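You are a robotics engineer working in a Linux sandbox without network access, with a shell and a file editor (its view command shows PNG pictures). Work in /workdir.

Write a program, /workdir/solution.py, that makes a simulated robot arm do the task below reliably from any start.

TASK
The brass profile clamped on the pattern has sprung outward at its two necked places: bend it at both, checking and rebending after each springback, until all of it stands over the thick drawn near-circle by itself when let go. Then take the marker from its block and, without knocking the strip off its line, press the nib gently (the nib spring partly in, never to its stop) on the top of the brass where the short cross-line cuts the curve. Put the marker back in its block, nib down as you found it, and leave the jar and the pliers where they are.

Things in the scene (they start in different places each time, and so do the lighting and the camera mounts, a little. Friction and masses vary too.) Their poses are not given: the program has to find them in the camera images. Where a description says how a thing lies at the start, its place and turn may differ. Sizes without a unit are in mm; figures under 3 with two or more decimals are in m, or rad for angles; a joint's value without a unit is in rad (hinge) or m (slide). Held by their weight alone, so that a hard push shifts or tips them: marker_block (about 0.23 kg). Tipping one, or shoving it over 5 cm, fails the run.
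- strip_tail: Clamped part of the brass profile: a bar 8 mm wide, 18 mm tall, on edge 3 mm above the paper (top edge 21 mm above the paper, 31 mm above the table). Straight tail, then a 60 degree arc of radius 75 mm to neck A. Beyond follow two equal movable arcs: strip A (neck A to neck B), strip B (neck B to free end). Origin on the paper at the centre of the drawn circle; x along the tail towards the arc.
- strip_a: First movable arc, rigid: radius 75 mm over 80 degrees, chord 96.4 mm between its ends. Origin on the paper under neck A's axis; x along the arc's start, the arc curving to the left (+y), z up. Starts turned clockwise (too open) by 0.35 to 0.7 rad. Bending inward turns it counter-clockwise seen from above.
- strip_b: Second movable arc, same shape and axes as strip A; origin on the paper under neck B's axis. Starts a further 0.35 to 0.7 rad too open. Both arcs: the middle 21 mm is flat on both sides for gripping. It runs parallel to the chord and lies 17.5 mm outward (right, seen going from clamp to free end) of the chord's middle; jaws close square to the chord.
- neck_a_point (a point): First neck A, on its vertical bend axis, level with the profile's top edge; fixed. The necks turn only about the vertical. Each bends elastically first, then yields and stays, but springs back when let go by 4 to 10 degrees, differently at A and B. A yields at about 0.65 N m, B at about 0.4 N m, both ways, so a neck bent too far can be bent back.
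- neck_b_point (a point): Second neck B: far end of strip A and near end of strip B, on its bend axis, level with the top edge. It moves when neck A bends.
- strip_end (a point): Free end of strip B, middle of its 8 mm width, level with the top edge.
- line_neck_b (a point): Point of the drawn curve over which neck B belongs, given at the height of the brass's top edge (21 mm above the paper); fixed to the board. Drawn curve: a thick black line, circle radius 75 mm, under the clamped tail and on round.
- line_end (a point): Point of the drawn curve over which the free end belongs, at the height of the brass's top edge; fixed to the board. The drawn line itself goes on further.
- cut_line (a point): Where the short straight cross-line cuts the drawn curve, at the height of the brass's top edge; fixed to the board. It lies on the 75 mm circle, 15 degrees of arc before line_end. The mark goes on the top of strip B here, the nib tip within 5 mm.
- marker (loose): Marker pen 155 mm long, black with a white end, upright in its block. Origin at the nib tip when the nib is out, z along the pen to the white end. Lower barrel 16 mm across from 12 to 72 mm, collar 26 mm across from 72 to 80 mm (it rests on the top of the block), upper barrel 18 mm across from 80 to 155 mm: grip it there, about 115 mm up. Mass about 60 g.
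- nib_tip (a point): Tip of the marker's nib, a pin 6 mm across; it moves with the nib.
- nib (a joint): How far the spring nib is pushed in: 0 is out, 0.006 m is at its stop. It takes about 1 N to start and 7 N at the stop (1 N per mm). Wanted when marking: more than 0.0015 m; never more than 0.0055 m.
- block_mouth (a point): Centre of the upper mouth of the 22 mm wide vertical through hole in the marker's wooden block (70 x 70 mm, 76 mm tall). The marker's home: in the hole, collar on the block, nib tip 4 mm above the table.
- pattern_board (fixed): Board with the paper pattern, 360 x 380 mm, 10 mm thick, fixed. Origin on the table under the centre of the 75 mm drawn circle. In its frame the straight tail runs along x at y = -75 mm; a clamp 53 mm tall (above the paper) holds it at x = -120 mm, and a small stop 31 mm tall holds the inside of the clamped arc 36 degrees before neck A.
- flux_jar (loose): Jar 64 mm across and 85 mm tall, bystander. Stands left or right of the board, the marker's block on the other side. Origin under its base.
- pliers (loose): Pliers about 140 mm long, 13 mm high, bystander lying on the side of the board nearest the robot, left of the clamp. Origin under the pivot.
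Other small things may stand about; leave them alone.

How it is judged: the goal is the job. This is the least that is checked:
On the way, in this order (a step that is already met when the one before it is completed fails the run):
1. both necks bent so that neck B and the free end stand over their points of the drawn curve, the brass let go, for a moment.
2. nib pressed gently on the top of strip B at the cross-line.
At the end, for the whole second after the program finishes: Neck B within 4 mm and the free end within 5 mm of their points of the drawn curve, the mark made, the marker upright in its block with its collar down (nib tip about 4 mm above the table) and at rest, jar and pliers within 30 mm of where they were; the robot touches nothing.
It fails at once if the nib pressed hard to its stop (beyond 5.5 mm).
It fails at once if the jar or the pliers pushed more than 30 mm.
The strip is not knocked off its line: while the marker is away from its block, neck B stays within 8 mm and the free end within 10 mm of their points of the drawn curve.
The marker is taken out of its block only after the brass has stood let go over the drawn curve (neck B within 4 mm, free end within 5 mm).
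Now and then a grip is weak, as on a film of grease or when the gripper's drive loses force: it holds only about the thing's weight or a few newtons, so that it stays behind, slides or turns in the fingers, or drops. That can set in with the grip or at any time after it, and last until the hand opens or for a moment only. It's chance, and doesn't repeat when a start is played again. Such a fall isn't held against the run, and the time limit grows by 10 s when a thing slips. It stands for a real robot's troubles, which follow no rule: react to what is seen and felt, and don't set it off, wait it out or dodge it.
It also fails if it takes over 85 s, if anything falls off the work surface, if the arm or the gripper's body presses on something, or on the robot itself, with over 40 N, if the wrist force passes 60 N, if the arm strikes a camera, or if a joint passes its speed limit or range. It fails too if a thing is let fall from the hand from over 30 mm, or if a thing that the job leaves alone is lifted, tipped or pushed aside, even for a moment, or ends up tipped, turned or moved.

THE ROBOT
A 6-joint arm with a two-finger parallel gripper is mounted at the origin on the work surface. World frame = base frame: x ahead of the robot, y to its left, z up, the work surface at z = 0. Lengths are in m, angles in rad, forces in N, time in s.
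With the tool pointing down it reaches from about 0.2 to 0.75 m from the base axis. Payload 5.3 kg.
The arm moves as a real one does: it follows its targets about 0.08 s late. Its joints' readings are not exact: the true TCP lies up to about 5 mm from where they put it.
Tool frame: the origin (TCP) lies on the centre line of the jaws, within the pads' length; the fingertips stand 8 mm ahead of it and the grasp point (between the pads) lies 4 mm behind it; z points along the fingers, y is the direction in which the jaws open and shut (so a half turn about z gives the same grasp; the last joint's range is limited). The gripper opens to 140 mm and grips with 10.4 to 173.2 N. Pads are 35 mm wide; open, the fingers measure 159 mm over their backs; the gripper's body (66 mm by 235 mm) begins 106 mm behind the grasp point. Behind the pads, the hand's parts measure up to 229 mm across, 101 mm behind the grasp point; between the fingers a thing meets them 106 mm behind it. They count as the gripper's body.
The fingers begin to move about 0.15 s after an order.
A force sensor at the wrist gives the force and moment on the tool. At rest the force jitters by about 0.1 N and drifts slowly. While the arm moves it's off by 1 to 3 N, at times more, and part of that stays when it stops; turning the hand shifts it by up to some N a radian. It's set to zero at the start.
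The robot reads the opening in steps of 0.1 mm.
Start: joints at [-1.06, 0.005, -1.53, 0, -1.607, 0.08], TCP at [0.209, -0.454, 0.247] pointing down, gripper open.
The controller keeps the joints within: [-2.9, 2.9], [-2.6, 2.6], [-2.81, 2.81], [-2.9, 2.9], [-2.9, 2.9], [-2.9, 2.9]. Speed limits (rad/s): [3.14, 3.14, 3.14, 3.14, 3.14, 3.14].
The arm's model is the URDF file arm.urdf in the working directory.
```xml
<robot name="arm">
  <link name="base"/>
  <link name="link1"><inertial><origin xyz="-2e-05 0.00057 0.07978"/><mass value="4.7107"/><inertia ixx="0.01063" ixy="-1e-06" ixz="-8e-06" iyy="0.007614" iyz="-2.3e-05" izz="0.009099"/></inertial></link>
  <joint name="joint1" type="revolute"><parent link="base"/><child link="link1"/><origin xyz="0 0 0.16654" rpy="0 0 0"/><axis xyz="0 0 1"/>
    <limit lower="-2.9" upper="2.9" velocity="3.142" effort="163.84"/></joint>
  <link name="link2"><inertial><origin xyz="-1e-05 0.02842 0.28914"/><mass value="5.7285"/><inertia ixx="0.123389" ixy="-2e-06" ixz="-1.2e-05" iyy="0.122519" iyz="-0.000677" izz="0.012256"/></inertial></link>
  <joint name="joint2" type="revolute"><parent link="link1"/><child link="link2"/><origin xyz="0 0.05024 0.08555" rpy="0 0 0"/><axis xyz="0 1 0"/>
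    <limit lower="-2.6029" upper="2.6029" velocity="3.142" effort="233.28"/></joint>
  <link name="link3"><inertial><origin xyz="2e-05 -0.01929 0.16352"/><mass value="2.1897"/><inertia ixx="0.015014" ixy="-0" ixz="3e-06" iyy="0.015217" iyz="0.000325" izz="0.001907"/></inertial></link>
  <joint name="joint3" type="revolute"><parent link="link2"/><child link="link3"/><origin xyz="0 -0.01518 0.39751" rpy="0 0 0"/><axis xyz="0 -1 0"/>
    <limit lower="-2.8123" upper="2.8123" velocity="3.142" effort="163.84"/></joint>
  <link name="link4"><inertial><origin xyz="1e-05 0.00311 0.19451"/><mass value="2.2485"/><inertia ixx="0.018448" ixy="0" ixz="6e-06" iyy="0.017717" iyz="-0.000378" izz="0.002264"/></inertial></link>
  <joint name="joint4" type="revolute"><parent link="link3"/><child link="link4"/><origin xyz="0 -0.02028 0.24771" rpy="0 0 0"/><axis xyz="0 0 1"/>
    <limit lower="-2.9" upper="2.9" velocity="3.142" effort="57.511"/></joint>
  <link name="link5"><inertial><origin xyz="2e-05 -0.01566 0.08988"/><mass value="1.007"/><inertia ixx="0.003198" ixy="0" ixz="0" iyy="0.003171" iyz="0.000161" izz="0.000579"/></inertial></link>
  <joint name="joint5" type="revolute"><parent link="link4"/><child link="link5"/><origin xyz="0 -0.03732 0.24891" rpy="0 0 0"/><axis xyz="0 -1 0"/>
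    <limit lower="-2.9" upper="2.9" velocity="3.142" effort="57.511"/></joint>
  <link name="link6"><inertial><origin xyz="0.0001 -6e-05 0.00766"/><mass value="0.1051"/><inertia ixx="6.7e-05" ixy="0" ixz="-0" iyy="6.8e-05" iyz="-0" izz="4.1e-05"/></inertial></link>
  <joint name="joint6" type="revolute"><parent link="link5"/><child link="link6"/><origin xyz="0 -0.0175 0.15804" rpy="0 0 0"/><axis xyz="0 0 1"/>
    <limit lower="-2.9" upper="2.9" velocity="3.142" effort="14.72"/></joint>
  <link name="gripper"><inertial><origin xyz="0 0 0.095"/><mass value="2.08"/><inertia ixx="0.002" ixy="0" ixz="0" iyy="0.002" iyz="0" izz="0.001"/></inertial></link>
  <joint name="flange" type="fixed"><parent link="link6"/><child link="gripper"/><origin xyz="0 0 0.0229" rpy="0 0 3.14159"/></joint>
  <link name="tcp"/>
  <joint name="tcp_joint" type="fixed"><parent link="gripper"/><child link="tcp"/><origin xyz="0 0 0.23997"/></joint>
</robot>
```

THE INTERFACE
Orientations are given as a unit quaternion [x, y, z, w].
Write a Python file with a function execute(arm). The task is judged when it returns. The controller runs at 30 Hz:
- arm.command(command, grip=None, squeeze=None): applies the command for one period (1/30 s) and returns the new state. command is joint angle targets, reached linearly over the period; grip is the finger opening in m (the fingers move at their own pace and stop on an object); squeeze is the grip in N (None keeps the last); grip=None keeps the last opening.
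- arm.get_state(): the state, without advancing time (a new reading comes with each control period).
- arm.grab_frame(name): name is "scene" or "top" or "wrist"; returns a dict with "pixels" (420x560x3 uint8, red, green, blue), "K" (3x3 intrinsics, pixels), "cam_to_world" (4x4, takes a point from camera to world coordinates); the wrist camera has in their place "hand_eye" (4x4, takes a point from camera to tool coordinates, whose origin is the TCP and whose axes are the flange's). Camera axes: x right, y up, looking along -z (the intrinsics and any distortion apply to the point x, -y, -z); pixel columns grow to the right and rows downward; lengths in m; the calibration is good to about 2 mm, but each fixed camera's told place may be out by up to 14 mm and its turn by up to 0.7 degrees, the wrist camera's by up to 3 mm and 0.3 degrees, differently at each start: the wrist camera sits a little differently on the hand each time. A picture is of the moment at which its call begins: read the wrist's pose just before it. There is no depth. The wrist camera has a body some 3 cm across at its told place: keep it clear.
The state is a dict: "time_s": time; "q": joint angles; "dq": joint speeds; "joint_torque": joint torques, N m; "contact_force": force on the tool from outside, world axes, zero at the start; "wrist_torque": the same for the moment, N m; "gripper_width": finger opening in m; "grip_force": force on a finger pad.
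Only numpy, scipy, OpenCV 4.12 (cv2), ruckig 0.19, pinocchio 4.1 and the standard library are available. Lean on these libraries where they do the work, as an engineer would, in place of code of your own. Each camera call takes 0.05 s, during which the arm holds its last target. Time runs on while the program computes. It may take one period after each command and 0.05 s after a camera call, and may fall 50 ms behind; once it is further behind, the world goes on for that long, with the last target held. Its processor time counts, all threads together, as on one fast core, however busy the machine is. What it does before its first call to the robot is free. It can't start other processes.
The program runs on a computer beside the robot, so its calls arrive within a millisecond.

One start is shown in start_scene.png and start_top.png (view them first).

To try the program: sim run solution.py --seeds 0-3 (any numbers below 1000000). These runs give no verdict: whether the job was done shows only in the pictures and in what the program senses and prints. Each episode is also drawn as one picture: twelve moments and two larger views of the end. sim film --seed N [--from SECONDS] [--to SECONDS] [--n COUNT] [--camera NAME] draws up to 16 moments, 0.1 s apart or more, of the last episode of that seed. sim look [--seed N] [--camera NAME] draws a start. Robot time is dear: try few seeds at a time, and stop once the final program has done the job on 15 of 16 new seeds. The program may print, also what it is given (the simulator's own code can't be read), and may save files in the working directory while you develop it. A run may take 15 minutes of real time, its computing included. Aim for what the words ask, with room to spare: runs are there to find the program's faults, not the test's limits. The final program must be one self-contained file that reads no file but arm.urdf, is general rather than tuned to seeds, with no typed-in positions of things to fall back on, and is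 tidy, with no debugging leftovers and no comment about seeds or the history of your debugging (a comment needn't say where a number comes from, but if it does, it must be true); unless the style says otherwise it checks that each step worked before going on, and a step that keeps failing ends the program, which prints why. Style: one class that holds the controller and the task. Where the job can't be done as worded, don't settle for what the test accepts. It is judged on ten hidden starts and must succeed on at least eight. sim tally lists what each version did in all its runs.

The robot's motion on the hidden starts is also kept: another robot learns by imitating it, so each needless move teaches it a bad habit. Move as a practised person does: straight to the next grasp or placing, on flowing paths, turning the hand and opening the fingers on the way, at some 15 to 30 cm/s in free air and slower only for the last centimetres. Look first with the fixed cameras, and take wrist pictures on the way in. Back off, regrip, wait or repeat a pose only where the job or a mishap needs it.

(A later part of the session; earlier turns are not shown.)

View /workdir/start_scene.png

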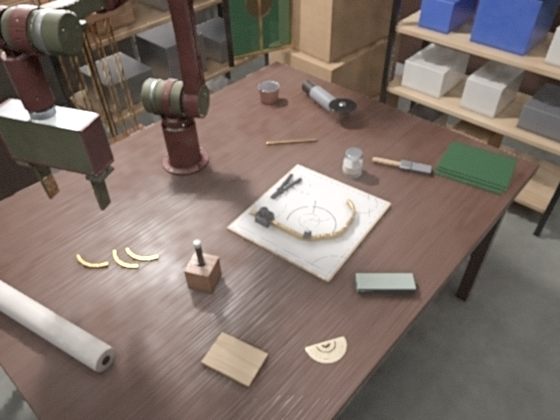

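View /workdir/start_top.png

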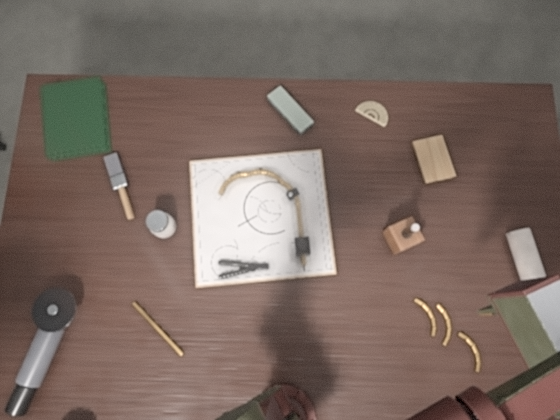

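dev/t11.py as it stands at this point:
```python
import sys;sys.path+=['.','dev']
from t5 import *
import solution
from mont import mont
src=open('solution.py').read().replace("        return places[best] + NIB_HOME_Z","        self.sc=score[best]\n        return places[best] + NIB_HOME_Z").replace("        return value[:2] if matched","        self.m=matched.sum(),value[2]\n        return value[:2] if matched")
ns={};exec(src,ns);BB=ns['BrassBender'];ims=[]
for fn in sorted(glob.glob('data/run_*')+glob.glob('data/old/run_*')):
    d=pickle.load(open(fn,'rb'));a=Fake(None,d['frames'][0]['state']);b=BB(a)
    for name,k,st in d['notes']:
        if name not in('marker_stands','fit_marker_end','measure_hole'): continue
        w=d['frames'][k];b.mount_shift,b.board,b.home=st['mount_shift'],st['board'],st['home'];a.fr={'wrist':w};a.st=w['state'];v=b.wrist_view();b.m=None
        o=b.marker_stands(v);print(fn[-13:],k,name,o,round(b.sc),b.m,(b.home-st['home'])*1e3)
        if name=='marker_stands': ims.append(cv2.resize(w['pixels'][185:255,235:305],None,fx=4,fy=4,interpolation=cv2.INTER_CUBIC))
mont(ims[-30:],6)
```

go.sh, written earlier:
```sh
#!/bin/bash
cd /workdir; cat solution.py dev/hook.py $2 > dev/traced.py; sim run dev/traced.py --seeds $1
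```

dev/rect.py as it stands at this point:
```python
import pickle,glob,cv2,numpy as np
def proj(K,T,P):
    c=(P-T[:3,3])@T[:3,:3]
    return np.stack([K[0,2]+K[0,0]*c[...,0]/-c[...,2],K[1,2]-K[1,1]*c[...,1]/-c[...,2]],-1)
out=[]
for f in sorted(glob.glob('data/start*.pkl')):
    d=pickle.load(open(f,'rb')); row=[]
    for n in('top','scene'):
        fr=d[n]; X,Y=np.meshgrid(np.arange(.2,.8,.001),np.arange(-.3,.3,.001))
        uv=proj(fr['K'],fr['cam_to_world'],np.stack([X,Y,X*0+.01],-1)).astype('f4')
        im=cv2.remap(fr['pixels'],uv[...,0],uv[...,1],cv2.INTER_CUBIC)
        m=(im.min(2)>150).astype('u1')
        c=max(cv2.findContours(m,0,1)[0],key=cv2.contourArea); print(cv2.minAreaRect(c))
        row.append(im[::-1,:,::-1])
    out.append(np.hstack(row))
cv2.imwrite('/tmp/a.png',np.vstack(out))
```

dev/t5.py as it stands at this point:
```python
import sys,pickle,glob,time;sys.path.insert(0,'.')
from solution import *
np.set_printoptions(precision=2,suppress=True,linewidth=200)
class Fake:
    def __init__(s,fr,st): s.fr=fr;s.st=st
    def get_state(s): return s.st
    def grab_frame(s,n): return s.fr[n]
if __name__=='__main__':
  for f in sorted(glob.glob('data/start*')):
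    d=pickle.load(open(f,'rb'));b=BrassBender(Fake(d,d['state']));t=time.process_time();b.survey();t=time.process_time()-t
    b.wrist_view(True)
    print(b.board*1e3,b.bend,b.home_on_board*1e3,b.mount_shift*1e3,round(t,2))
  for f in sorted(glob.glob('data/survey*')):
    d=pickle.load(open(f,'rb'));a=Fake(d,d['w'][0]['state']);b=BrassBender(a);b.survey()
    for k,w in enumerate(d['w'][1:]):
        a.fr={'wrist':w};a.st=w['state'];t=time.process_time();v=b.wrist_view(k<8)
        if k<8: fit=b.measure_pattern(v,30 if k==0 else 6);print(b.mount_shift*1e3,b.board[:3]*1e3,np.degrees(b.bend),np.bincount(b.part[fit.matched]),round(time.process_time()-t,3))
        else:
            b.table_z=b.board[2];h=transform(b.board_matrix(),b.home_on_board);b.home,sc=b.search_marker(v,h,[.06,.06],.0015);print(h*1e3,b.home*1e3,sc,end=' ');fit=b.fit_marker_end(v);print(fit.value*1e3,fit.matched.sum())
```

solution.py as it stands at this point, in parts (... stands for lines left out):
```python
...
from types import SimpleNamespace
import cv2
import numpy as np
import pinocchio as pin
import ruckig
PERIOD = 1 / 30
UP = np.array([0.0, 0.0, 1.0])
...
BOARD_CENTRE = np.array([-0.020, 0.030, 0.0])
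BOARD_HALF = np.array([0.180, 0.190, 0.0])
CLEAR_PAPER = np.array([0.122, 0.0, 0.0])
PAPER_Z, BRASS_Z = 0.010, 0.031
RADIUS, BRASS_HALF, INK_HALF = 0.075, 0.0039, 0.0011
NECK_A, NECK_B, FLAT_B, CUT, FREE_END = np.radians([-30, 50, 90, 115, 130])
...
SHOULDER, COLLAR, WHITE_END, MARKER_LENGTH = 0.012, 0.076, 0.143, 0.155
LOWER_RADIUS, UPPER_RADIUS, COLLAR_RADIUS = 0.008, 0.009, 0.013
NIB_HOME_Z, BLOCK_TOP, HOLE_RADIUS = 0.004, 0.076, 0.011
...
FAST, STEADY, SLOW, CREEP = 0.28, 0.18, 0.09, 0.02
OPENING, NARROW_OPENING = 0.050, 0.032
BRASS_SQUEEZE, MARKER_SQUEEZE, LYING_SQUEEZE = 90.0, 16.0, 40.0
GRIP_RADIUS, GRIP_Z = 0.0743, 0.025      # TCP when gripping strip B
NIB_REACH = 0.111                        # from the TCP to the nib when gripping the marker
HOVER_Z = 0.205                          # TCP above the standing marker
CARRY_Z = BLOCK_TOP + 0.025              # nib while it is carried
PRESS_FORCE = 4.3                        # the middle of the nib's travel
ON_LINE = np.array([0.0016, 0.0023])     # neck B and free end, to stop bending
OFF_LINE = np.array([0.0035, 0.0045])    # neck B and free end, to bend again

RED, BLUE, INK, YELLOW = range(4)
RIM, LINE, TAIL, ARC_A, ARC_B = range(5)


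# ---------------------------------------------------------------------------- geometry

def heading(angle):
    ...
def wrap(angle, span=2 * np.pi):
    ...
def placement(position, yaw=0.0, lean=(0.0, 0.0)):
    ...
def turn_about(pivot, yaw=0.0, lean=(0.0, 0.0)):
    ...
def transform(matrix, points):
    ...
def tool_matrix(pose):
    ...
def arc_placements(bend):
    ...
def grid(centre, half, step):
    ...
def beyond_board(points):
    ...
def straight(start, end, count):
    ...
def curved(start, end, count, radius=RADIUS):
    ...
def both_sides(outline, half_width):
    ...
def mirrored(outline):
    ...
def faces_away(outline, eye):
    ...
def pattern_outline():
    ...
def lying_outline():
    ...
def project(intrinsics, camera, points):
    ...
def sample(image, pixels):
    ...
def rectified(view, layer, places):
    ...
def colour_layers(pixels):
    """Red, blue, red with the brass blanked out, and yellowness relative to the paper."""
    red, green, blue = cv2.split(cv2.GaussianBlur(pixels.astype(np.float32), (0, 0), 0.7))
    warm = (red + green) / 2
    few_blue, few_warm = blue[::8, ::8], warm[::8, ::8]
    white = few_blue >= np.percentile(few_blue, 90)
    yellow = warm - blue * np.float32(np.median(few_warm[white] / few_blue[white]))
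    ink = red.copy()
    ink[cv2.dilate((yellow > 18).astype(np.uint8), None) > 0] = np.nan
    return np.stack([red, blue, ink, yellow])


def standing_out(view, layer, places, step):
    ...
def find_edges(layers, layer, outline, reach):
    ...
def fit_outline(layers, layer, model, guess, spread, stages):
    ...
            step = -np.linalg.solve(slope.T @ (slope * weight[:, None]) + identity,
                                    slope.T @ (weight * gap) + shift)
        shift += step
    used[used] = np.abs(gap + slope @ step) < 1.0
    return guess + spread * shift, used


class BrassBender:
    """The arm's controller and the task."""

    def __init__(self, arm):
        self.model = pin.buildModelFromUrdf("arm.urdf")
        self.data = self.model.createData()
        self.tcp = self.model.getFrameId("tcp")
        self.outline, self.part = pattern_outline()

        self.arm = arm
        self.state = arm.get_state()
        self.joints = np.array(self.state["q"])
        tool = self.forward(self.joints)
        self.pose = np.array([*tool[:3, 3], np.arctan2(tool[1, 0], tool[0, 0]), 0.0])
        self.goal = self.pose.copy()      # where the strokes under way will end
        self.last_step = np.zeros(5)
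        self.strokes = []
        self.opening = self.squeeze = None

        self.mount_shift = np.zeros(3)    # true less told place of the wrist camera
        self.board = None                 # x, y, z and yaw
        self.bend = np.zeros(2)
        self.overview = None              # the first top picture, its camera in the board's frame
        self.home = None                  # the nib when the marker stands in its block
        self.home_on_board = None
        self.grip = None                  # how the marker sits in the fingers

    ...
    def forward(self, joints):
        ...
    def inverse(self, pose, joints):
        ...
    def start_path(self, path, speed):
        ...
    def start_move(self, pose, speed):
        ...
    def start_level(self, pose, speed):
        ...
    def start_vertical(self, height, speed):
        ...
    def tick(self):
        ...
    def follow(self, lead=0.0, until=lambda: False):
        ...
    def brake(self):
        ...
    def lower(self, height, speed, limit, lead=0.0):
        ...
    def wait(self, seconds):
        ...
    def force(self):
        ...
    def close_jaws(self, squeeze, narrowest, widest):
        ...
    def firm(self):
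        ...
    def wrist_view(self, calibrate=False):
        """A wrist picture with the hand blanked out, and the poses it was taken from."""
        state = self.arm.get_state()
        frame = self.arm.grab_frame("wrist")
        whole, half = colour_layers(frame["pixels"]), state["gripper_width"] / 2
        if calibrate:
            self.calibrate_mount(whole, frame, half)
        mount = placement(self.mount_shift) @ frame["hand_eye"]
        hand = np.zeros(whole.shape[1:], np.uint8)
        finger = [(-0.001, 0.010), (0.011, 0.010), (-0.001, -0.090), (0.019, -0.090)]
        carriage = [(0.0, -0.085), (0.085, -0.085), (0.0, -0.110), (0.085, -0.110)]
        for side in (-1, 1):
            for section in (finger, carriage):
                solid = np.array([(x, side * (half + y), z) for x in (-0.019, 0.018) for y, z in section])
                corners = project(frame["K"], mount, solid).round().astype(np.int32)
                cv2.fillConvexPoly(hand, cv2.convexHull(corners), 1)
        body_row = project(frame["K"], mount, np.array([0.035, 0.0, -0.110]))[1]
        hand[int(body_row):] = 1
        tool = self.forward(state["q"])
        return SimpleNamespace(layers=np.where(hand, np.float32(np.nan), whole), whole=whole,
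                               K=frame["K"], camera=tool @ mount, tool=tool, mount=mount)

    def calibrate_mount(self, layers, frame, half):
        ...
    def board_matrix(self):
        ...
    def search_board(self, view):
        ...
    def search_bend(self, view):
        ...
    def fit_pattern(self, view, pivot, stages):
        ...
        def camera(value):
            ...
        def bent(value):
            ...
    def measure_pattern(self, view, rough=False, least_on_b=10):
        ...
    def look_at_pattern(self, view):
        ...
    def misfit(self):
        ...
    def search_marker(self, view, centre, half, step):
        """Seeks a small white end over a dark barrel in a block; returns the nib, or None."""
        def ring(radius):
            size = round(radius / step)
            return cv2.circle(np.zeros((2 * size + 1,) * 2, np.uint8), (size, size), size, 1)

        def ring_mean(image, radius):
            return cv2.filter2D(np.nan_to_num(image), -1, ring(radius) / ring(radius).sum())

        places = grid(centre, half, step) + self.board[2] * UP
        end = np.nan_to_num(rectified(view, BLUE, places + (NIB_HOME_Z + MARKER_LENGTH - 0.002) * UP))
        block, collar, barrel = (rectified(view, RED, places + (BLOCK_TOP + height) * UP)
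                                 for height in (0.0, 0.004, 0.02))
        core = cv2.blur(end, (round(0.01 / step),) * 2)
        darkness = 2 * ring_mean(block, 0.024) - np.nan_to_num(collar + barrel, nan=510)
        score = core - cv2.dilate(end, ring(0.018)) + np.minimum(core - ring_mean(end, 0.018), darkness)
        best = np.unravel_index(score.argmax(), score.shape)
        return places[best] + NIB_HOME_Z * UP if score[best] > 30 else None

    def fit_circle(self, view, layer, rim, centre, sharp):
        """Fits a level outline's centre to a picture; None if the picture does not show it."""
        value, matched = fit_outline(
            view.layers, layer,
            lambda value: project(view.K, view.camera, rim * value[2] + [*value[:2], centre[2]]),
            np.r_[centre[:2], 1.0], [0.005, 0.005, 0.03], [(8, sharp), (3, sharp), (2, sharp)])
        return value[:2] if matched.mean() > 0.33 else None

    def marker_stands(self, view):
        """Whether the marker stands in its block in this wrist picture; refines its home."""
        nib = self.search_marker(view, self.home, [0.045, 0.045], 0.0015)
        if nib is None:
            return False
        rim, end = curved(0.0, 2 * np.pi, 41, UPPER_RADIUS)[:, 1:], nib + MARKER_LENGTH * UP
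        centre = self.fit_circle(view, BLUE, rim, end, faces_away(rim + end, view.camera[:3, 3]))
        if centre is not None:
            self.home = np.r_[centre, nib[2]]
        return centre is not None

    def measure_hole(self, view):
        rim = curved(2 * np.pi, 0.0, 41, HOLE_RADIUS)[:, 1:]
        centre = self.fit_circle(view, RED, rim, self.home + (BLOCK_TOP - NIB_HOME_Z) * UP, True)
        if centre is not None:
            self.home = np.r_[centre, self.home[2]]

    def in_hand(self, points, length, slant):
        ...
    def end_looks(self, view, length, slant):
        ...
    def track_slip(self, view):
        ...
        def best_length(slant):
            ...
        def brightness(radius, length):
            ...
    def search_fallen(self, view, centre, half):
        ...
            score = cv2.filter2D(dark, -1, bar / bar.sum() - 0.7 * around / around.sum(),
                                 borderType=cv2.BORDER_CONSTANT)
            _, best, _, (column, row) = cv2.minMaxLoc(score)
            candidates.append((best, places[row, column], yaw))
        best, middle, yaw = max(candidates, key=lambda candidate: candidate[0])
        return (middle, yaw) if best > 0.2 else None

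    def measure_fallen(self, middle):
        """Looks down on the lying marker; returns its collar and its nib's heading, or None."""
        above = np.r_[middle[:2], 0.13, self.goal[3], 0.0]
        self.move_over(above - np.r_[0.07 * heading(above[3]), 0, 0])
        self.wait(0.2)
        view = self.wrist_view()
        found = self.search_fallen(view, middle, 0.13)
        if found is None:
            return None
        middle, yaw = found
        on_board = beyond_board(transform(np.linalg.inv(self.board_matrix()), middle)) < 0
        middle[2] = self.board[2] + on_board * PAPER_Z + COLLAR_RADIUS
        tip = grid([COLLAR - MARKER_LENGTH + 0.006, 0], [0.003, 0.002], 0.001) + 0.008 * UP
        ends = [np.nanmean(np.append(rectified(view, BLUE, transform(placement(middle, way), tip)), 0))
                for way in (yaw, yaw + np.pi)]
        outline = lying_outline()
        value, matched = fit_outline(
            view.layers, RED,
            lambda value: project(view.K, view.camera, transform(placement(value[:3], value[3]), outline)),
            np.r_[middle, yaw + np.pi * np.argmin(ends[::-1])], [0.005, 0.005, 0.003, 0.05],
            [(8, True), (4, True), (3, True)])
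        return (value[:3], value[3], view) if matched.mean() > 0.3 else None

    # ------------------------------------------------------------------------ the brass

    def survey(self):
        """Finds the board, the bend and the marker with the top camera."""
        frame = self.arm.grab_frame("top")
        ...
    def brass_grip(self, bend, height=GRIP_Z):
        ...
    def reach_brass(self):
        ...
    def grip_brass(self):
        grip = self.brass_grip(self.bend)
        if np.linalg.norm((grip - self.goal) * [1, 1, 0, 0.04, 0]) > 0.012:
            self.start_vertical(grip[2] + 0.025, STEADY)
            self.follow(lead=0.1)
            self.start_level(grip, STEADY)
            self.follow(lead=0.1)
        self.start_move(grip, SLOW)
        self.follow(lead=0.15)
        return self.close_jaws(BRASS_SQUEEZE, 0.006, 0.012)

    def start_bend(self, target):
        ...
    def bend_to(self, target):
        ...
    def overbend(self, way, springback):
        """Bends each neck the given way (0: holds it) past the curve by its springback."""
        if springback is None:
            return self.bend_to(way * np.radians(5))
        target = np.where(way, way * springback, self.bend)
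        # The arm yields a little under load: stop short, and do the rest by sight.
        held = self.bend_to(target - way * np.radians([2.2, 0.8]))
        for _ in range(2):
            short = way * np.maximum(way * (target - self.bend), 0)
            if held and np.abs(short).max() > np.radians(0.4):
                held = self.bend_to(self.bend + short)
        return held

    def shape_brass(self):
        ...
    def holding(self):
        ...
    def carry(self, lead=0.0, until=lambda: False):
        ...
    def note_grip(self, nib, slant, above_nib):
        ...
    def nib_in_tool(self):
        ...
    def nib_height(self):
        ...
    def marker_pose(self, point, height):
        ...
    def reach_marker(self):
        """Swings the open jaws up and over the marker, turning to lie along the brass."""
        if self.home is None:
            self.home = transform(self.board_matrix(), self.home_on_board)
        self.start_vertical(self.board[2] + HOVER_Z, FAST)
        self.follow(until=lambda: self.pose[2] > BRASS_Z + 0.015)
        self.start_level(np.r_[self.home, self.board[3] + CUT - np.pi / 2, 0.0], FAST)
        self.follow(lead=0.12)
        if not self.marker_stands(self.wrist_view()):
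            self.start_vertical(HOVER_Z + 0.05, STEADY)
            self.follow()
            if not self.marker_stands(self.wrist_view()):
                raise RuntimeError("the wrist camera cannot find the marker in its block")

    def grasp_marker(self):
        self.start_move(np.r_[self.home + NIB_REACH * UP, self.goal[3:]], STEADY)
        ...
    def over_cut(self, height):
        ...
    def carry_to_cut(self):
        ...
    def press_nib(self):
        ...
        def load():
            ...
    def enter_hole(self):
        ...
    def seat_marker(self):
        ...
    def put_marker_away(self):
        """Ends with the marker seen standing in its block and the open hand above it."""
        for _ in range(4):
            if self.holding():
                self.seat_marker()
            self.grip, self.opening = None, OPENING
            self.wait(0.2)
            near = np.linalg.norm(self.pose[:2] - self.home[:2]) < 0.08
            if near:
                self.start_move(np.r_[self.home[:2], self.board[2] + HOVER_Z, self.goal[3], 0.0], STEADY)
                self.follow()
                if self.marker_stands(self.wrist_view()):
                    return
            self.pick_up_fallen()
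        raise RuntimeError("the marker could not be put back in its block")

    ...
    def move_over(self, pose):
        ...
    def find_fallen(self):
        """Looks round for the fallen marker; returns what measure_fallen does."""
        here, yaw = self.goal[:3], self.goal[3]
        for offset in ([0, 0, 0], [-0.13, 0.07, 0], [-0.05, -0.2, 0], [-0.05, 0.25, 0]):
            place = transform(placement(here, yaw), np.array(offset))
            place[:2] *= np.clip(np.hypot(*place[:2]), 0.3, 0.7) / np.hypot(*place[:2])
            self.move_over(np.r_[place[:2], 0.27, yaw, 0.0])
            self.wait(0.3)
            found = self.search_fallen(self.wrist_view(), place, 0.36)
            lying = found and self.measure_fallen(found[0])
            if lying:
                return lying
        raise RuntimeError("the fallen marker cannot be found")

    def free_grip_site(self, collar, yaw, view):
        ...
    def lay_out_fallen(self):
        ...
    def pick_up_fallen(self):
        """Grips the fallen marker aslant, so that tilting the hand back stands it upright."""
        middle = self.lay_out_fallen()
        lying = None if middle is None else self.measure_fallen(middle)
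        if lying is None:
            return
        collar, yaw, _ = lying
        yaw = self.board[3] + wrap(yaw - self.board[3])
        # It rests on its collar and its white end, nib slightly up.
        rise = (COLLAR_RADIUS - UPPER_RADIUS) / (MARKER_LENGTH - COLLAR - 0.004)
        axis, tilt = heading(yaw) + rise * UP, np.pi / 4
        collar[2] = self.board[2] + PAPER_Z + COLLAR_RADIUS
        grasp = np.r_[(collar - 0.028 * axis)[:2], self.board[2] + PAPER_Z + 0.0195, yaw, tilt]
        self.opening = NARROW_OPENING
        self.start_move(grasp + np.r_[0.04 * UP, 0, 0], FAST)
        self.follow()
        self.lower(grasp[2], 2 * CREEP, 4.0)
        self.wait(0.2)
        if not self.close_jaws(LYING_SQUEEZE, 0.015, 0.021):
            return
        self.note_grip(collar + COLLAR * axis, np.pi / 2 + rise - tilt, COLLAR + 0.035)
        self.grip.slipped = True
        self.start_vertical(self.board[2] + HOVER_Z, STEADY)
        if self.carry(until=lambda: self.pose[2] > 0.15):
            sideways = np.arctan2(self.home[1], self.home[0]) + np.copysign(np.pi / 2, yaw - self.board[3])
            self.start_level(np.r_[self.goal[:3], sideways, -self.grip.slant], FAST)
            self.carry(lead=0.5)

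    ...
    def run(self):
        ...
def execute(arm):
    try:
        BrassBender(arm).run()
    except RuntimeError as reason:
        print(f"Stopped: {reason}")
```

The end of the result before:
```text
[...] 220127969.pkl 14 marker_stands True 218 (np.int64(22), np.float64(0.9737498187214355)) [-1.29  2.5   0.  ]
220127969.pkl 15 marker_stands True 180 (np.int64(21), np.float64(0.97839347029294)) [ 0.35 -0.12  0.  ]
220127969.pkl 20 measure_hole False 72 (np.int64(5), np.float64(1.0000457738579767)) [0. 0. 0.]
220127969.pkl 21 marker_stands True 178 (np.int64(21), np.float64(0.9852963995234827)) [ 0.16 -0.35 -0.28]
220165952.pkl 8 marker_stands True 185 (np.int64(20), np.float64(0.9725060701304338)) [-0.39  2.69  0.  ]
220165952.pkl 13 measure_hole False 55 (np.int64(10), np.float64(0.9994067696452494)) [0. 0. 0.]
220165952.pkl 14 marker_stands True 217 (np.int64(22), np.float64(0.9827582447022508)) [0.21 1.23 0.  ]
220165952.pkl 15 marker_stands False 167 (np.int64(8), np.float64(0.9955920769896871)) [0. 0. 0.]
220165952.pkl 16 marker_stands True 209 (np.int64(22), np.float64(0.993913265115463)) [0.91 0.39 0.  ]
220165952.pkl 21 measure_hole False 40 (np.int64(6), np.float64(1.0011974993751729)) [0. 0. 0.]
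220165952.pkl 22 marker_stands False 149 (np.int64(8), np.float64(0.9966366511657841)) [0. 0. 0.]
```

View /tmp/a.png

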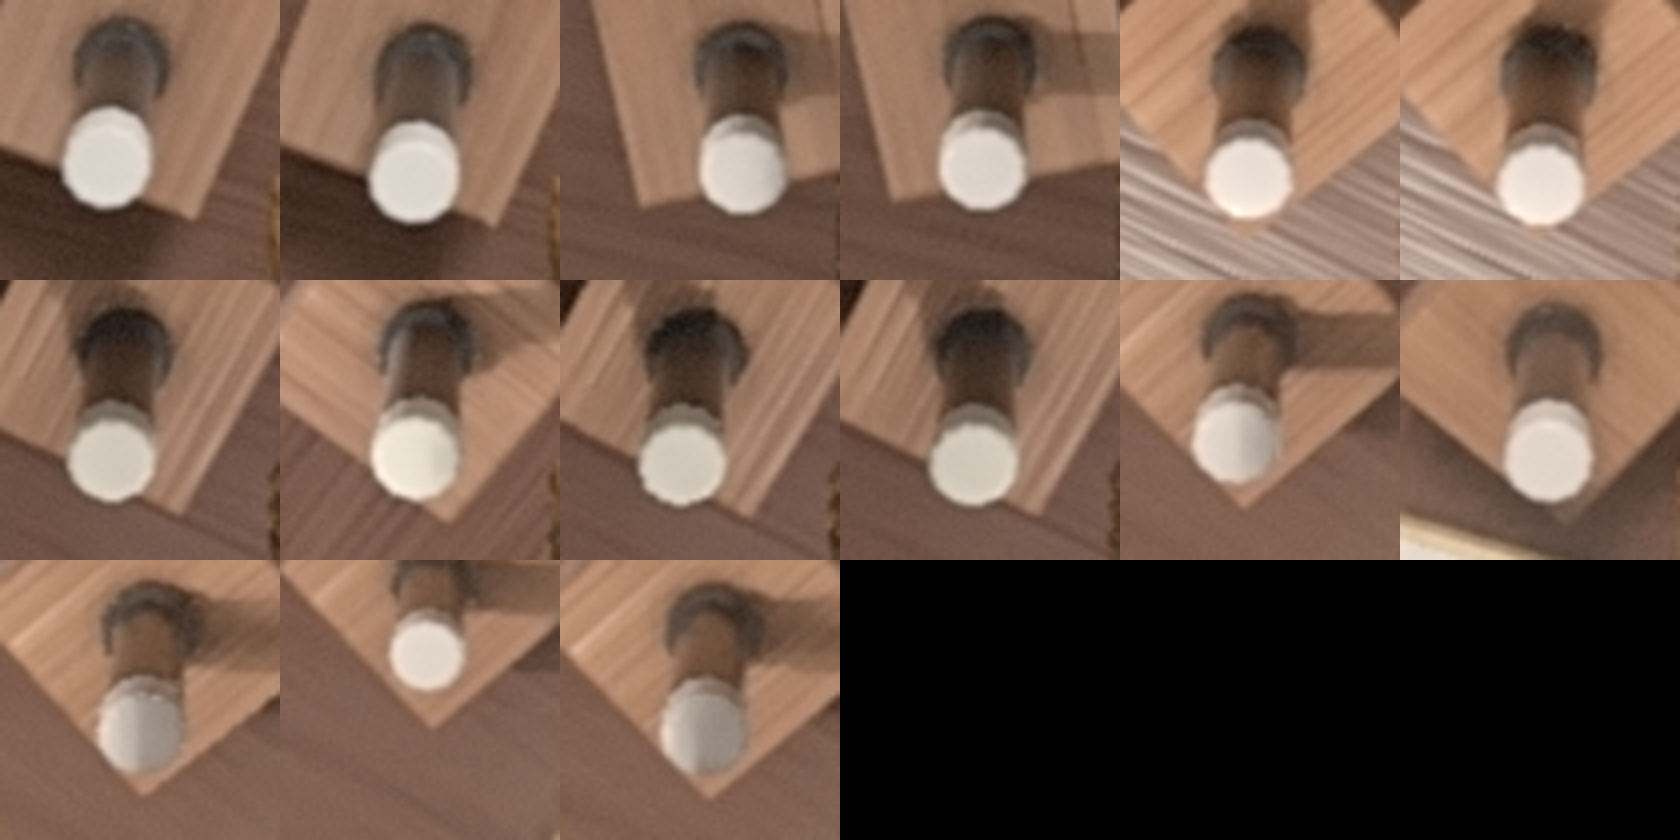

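```bash
cd /workdir; python3 - <<'E'
s=open('solution.py').read()
def rep(a,b,n=1):
    global s
    assert s.count(a)==n,(a,s.count(a)); s=s.replace(a,b)
rep("RED, BLUE, INK, YELLOW = range(4)","RED, BLUE, INK, YELLOW, PALE = range(5)")
rep('"""Red, blue, red with the brass blanked out, and yellowness relative to the paper."""','"""Red, blue, red with the brass blanked out, yellowness, and paleness against wood."""')
rep("return np.stack([red, blue, ink, yellow])","return np.stack([red, blue, ink, yellow, 2 * blue - 1.1 * red])")
rep("end = np.nan_to_num(rectified(view, BLUE, places","end = np.nan_to_num(rectified(view, PALE, places")
rep("self.fit_circle(view, BLUE, rim","self.fit_circle(view, PALE, rim")
rep("matched.mean() > 0.33","matched.mean() > 0.3")
rep('''        tip = grid([COLLAR - MARKER_LENGTH + 0.006, 0], [0.003, 0.002], 0.001) + 0.008 * UP
        ends = [np.nanmean(np.append(rectified(view, BLUE, transform(placement(middle, way), tip)), 0))
                for way in (yaw, yaw + np.pi)]
        outline = lying_outline()
        value, matched = fit_outline(
            view.layers, RED,
            lambda value: project(view.K, view.camera, transform(placement(value[:3], value[3]), outline)),
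            np.r_[middle, yaw + np.pi * np.argmin(ends[::-1])], [0.005, 0.005, 0.003, 0.05],
            [(8, True), (4, True), (3, True)])
        return (value[:3], value[3], view) if matched.mean() > 0.3 else None
''','''        outline = lying_outline()
        end = grid([COLLAR - WHITE_END - 0.005, 0], [0.002, 0.002], 0.001) + 0.005 * UP

        def placed(value, points):
            return transform(placement(value[:3], value[3]), points)

        # The black part looks much the same either way round; the white end decides.
        fits = [fit_outline(view.layers, RED, lambda value: project(view.K, view.camera, placed(value, outline)),
                            np.r_[middle, way], [0.005, 0.005, 0.003, 0.05], [(10, True), (5, True), (3, True)])
                for way in (yaw, yaw + np.pi)]
        value, matched = max(fits, key=lambda fit: np.nan_to_num(rectified(view, BLUE, placed(fit[0], end))).mean())
        return (value[:3], value[3], view) if matched.mean() > 0.3 else None
''')
rep('''    def measure_hole(self''','''    def look_at_marker(self):
        """Whether the marker stands in its block, seen from here or else from higher up."""
        if self.marker_stands(self.wrist_view()):
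            return True
        self.start_vertical(self.goal[2] + 0.05, STEADY)
        self.follow()
        return self.marker_stands(self.wrist_view())

    def measure_hole(self''')
rep('''        if not self.marker_stands(self.wrist_view()):
            self.start_vertical(HOVER_Z + 0.05, STEADY)
            self.follow()
            if not self.marker_stands(self.wrist_view()):
                raise RuntimeError("the wrist camera cannot find the marker in its block")
''','''        if not self.look_at_marker():
            raise RuntimeError("the wrist camera cannot find the marker in its block")
''')
rep('''                if self.marker_stands(self.wrist_view()):
                    return
            self.pick''','''                if self.look_at_marker():
                    return
            self.pick''')
rep('''        if np.linalg.norm((grip - self.goal) * [1, 1, 0, 0.04, 0]) > 0.012:
''','''        apart = (grip - self.goal) * [1, 1, 1, 0.04, 0]
        if np.linalg.norm(apart[[0, 1, 3]]) > 0.012:
''')
rep('''        self.start_move(grip, SLOW)
        self.follow(lead=0.15)
''','''        if np.linalg.norm(apart) > 0.003:
            self.start_move(grip, SLOW)
            self.follow(lead=0.15)
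''')
rep("np.radians([2.2, 0.8])","np.radians([2.4, 1.0])")
rep('''        if not self.close_jaws(LYING_SQUEEZE, 0.015, 0.021):''','''        if not self.close_jaws(LYING_SQUEEZE, 0.0163, 0.021):''')
open('solution.py','w').write(s)
E
python3 dev/t11.py | awk '{print $1,$2,$3,$4,$5,$6,$8,$9,$10,$11}' | column -t
cat > dev/t12.py <<'E'
import sys;sys.path+=['.','dev']
from t5 import *
src=open('solution.py').read().replace("        return places[best] + NIB_HOME_Z","        self.sc=round(score[best]),round(score[np.linalg.norm(places-places[best],axis=-1)>.03].max())\n        return places[best] + NIB_HOME_Z")
ns={};exec(src,ns);BB=ns['BrassBender']
for f in sorted(glob.glob('data/start*')):
    d=pickle.load(open(f,'rb'));b=BB(Fake(d,d['state']));b.survey();print(b.sc,b.home_on_board*1e3,end=' | ')
import cProfile;b=BB(Fake(d,d['state']));cProfile.run('b.survey()',sort='cumtime')
for fn in ('data/run_220127969.pkl','data/run_220165952.pkl'):
    d=pickle.load(open(fn,'rb'));a=Fake({'top':d['frames'][0]},d['frames'][0]['state']);b=BB(a);b.survey();b.move_over=b.wait=lambda *a:None
    N=d['notes']
    for (name,k,st),nx in zip(N,N[1:]):
        if name!='measure_fallen': continue
        w=d['frames'][k+1];b.mount_shift,b.board,b.home=st['mount_shift'],st['board'],st['home'];a.fr={'wrist':w};a.st=w['state']
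        T=b.forward(w['state']['q']);o=b.measure_fallen(T[:3,3]+.07*T[:3,0]);print('RES',k+1,o and (o[0]*1e3,np.degrees(o[1])))
E
python3 dev/t12.py | grep -v "^ *[0-9/]* *0.000 .* 0.00[0-4] .* 0.00[0-4] "
```

```text
(258, 93) [-48.84 394.56   4.  ] | (257, 81) [-152.95 -440.11    4.  ] | (289, 92) [  15.91 -417.03    4.  ] | (270, 58) [ -83.67 -458.58    4.  ] | (283, 153) [-66.81 358.62   4.  ] | (292, 54) [-75.19 359.98   4.  ] | (236, 82) [ -6.72 364.38   4.  ] | (253, 70) [ 13.38 310.44   4.  ] | (277, 120) [-191.03  426.      4.  ] | (208, 52) [  68.1  -355.59    4.  ] | (260, 112) [-246.75  358.81    4.  ] | (271, 79) [ -24.65 -473.73    4.  ] | (241, 97) [-57.17 407.45   4.  ] | (254, 77) [-239.96  395.25    4.  ] | (260, 60) [-82.45 401.6    4.  ] | (299, 61) [-153.1   387.73    4.  ] | (230, 76) [-73.7  384.04   4.  ] | (300, 66) [ -49.78 -340.36    4.  ] | (231, 57) [-100.18  292.11    4.  ] | (241, 53) [ -20.42 -328.86    4.  ] |          2998 function calls in 0.185 seconds

   Ordered by: cumulative time

   ncalls  tottime  percall  cumtime  percall filename:lineno(function)
        1    0.000    0.000    0.185    0.185 {built-in method builtins.exec}
        1    0.000    0.000    0.185    0.185 <string>:1(<module>)
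        1    0.000    0.000    0.185    0.185 <string>:631(survey)
        1    0.003    0.003    0.125    0.125 <string>:400(search_board)
       29    0.105    0.004    0.105    0.004 {matchTemplate}
        1    0.002    0.002    0.038    0.038 <string>:484(search_marker)
        2    0.000    0.000    0.020    0.010 <string>:490(ring_mean)
        2    0.019    0.010    0.019    0.010 {filter2D}
       15    0.012    0.001    0.012    0.001 <string>:151(project)
        1    0.001    0.001    0.011    0.011 <string>:164(colour_layers)
        4    0.001    0.000    0.010    0.002 <string>:495(<genexpr>)
       29    0.002    0.000    0.009    0.000 <string>:92(beyond_board)
      110    0.009    0.000    0.009    0.000 {method 'reduce' of 'numpy.ufunc' objects}
        1    0.001    0.001    0.006    0.006 <string>:418(search_bend)
        1    0.000    0.000    0.005    0.005 <string>:432(fit_pattern)
       52    0.004    0.000    0.004    0.000 <string>:73(transform)
      102    0.002    0.000    0.003    0.000 <string>:62(placement)
       12    0.003    0.000    0.003    0.000 {remap}
        1    0.003    0.003    0.003    0.003 {GaussianBlur}
        1    0.003    0.003    0.003    0.003 {split}
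       26    0.002    0.000    0.002    0.000 shape_base.py:380(stack)
       72    0.002    0.000    0.002    0.000 {method 'astype' of 'numpy.ndarray' objects}
        6    0.001    0.000    0.001    0.000 _type_check_impl.py:373(nan_to_num)
      103    0.001    0.000    0.001    0.000 _twodim_base_impl.py:176(eye)
       29    0.001    0.000    0.001    0.000 {minMaxLoc}


RES 11 (array([445.61, 160.18,  16.93]), np.float64(83.28867711064615))
RES 12 (array([609.26, -11.88,  15.68]), np.float64(92.18252899567482))
RES 11 (array([454.6 , 106.38,  16.46]), np.float64(60.86623809431836))
RES 12 (array([685.12,  15.81,  16.24]), np.float64(102.84433558496413))
RES 24 None
RES 26 None
RES 28 None
RES 30 None
bash: column: command not found
```

```bash
cd /workdir; sed -i 's/^        self.model = pin.buildModelFromUrdf("arm.urdf")/        cv2.setNumThreads(1)\n&/' solution.py; wc solution.py; python3 dev/t11.py | sed 's/np.int64//;s/np.float64//' | cut -c1-110
cat > dev/x_slip.py <<'E'
# emulate a slide/turn in the fingers: regrip elsewhere but keep the stale grip record
_g=getattr(BrassBender.grasp_marker,'raw',BrassBender.grasp_marker)
def _g2(self):
    ok=_g(self)
    if ok and not hasattr(self,'_did'):
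        self._did=1;dz,dt=(0.024,0.055) if self.home[1]>0 else (-0.010,-0.05)
        p0=self.goal.copy();self.opening=.03;self.wait(.3)
        p=p0+[0,0,dz,0,dt];p[:2]+=0.012*dt*heading(p[3])[:2]
        self.start_move(p,SLOW);self.follow();self.wait(.4);self.close_jaws(MARKER_SQUEEZE,0,1);print('EMULATED',dz,np.degrees(dt))
        self.start_vertical(self.goal[2]+.085,SLOW);self.follow()
        self.start_move(np.r_[p0[:2],self.goal[2],p0[3:]],SLOW);self.follow()
        self.start_move=(lambda f:(lambda pose,sp:(self.__dict__.pop('start_move'),None)[1]))(0)
    return ok
_g2.raw=_g;BrassBender.grasp_marker=_g2
E
dev/go.sh 10-11 dev/x_slip.py | grep -v "calibrate"
```

```text
 1005  5365 49091 solution.py
218811286.pkl 7 fit_marker_end True 154 ((22), (0.9849435082338613)) [-0.59  0.46  0.  ]
219220220.pkl 9 fit_marker_end True 135 ((22), (0.9864903717092114)) [-2.95 -0.6   0.  ]
219220220.pkl 15 fit_marker_end True 118 ((22), (0.9857137585543551)) [-0.39 -0.73 -0.32]
219221506.pkl 9 fit_marker_end True 252 ((22), (0.9761527238504694)) [2.16 2.47 0.  ]
219221506.pkl 15 fit_marker_end True 250 ((22), (0.9862118020918803)) [ 0.37  0.39 -0.3 ]
219225759.pkl 9 fit_marker_end True 261 ((22), (0.9949495701098897)) [-0.86 -1.17  0.  ]
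219225759.pkl 15 fit_marker_end True 260 ((22), (0.994656144206409)) [-0.59  0.79 -0.27]
219232139.pkl 12 fit_marker_end True 296 ((22), (0.9853759882161798)) [-3.55  3.4   0.  ]
219232139.pkl 18 fit_marker_end True 284 ((22), (0.9722071914880055)) [-0.3  -0.42 -0.07]
219571359.pkl 9 fit_marker_end True 260 ((22), (0.9953931655748659)) [-0.61 -2.55  0.  ]
219595716.pkl 12 fit_marker_end True 250 ((22), (0.9787002374053934)) [2.15 2.43 0.  ]
220015487.pkl 8 marker_stands True 290 ((22), (0.9879948865431927)) [0.95 3.34 0.  ]
220015487.pkl 13 measure_hole False 127 ((6), (0.9988958514877136)) [0. 0. 0.]
220015487.pkl 14 marker_stands True 290 ((22), (0.9994843232931196)) [-0.1   0.31 -0.32]
220016732.pkl 8 marker_stands True 269 ((22), (0.9968155180444833)) [ 3.88 -2.4   0.  ]
220016732.pkl 13 measure_hole False 54 ((4), (0.9982669714535862)) [0. 0. 0.]
220016732.pkl 14 marker_stands True 274 ((21), (0.992410672771336)) [ 0.27 -0.    0.38]
220018657.pkl 8 marker_stands True 188 ((22), (0.981052763356824)) [ 0.94 -0.79  0.  ]
220018657.pkl 13 measure_hole False 54 ((1), (1.0008342950115379)) [0. 0. 0.]
220018657.pkl 14 marker_stands True 185 ((22), (0.9817010219920131)) [-0.3   0.25 -0.22]
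220127969.pkl 8 marker_stands True 234 ((22), (0.9816899779024933)) [-1.42  0.89  0.  ]
220127969.pkl 13 measure_hole False 83 ((10), (0.9996235128260814)) [0. 0. 0.]
220127969.pkl 14 marker_stands True 259 ((22), (0.9738599707001255)) [-1.28  2.51  0.  ]
220127969.pkl 15 marker_stands True 226 ((21), (0.9798800582703171)) [ 0.37 -0.11  0.  ]
220127969.pkl 20 measure_hole False 58 ((5), (0.9997268962802494)) [0. 0. 0.]
220127969.pkl 21 marker_stands True 224 ((21), (0.9914426540278602)) [ 0.2  -0.29 -0.28]
220165952.pkl 8 marker_stands True 241 ((21), (0.9680989937107843)) [-0.42  2.68  0.  ]
220165952.pkl 13 measure_hole False 56 ((9), (0.9998351701167105)) [0. 0. 0.]
220165952.pkl 14 marker_stands True 254 ((22), (0.9819837782192493)) [0.22 1.25 0.  ]
220165952.pkl 15 marker_stands True 194 ((20), (0.980640373147162)) [0.78 1.27 0.  ]
220165952.pkl 16 marker_stands True 251 ((22), (0.9966695665613953)) [0.96 0.4  0.  ]
220165952.pkl 21 measure_hole False 22 None [0. 0. 0.]
220165952.pkl 22 marker_stands True 178 ((22), (0.9753980343531264)) [ 0.33  1.53 -0.17]
seed 10: ran (32.76 s, 0.34 s of it while the program computed)
  peaks (forces smoothed over 0.04 s; joint_speed as a share of its limit): {'wrist_N': 21.51, 'joint_speed': 0.2}
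  printed:
    2.63 [1] measure_pattern True [523.31 -59.41  -3.26] [-30.31 -23.33] [ 50.41 115.53] [59 79 14 24 17]
    3.62 [2] measure_pattern True [522.65 -59.58  -2.41] [-30.38 -23.02] [ 50.52 115.2 ] [ 18 100  12  23  32]
    4.77 [2] close_jaws True 0.008701 86.0
    7.63 [3] bend_to True [5. 5.] -> [4.76 3.64]
    8.72 [4] measure_pattern True [522.23 -59.95  -2.52] [-1.08 -3.76] [1.82 8.71] [24 10  8 23 20]
    9.17 [4] close_jaws True 0.008813999999999999 84.6
    10.33 [5] bend_to True [3.44 6.4 ] -> [3.89 6.35]
    11.15 [6] bend_to True [5.84 7.4 ] -> [5.76 7.2 ]
    12.20 [7] measure_pattern True [522.04 -60.03  -2.48] [-0.19  0.24] [0.32 0.32] [24 11  8 23 24]
    14.45 [8] marker_stands True [457.11 402.74   1.52] at [457.13 401.17 202.52]
    15.80 [8] close_jaws True 0.017627999999999998 16.0
    17.72 [9] close_jaws True 0.017741 16.0
    EMULATED 0.024 3.1512678732195276
    21.52 [10] track_slip (array([  0.32,   0.  , -11.99]), np.float64(145.5), np.float64(-4.0), True)
    22.70 [10] lower True 0.0
    22.70 [11] track_slip (array([  0.32,   0.  , -11.99]), np.float64(145.5), np.float64(-4.0), True)
    22.70 [11] measure_pattern True [523.17 -59.77  -2.6 ] [0.06 1.4 ] [0.1  2.47] [60 23 14 25 25]
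    22.70 [11] carry_to_cut True
    24.28 [12] track_slip (array([  0.32,   0.  , -11.99]), np.float64(145.5), np.float64(-4.0), True)
    24.28 [12] press_nib True F 4.40 depth -7.3
    26.37 [13] track_slip (array([  0.32,   0.  , -11.99]), np.float64(145.5), np.float64(-4.0), True)
    26.37 [13] measure_hole [455.71 403.41   1.52]
    29.15 [13] lower True 0.0
    29.15 [13] enter_hole True
    30.18 [13] lower True 0.1
    31.35 [14] marker_stands True [456.2  404.19   1.4 ] at [455.71 403.41 202.4 ]
    31.35 [14] run None
    weak: []
    data/run_220366390.pkl
seed 11: ran (33.27 s, 0.26 s of it while the program computed)
  peaks (forces smoothed over 0.04 s; joint_speed as a share of its limit): {'wrist_N': 25.29, 'joint_speed': 0.26}
  printed:
    2.54 [1] measure_pattern True [486.52 -45.91  -2.46] [-23.82 -37.7 ] [ 39.8  122.88] [56 53 10 26 18]
    3.52 [2] measure_pattern True [487.11 -48.19  -4.61] [-23.2  -38.67] [ 38.77 122.85] [ 17 100  13  24  32]
    4.71 [2] close_jaws True 0.008813999999999999 86.3
    7.78 [3] bend_to True [5. 5.] -> [4.06 3.95]
    8.86 [4] measure_pattern True [486.42 -48.64  -3.24] [-2.   -3.47] [ 3.37 10.42] [23 10  8 23 20]
    9.31 [4] close_jaws True 0.008813999999999999 86.1
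    10.51 [5] bend_to True [3.67 6.42] -> [2.98 7.76]
    11.32 [6] bend_to True [6.07 7.76] -> [6.   7.39]
    12.38 [7] measure_pattern True [486.12 -49.02  -3.29] [-0.25  0.57] [0.43 0.62] [16 12  8 23 27]
    14.79 [8] marker_stands True [ 479.92 -413.41    0.71] at [ 479.58 -410.27  201.71]
    16.14 [8] close_jaws True 0.017627999999999998 16.0
    17.93 [9] close_jaws True 0.017627999999999998 16.0
    EMULATED -0.01 -2.8647889756541165
    21.86 [10] track_slip (array([ -0.35,   0.  , -11.98]), np.float64(111.5), np.float64(1.8), True)
    23.04 [10] lower True 0.0
    23.04 [11] track_slip (array([ -0.35,   0.  , -11.98]), np.float64(111.5), np.float64(1.8), True)
    23.04 [11] measure_pattern True [487.21 -49.11  -3.49] [0.07 0.7 ] [0.11 1.31] [53 23 14 23 25]
    23.04 [11] carry_to_cut True
    24.59 [12] track_slip (array([ -0.35,   0.  , -11.98]), np.float64(111.5), np.float64(1.8), True)
    24.59 [12] press_nib True F 4.47 depth -6.8
    26.81 [13] track_slip (array([ -0.35,   0.  , -11.98]), np.float64(111.5), np.float64(1.8), True)
    26.81 [13] measure_hole [ 479.17 -414.65    0.71]
    29.59 [13] lower True 0.0
    29.59 [13] enter_hole True
    30.62 [13] lower True 0.1
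    31.93 [14] marker_stands True [ 480.49 -414.66    0.51] at [ 479.17 -414.65  201.51]
    31.93 [14] run None
    weak: []
    data/run_220369061.pkl
seed 10 drawn, picture: /workdir/pics/film_38_10.png
seed 11 drawn, picture: /workdir/pics/film_38_11.png
2 run
```

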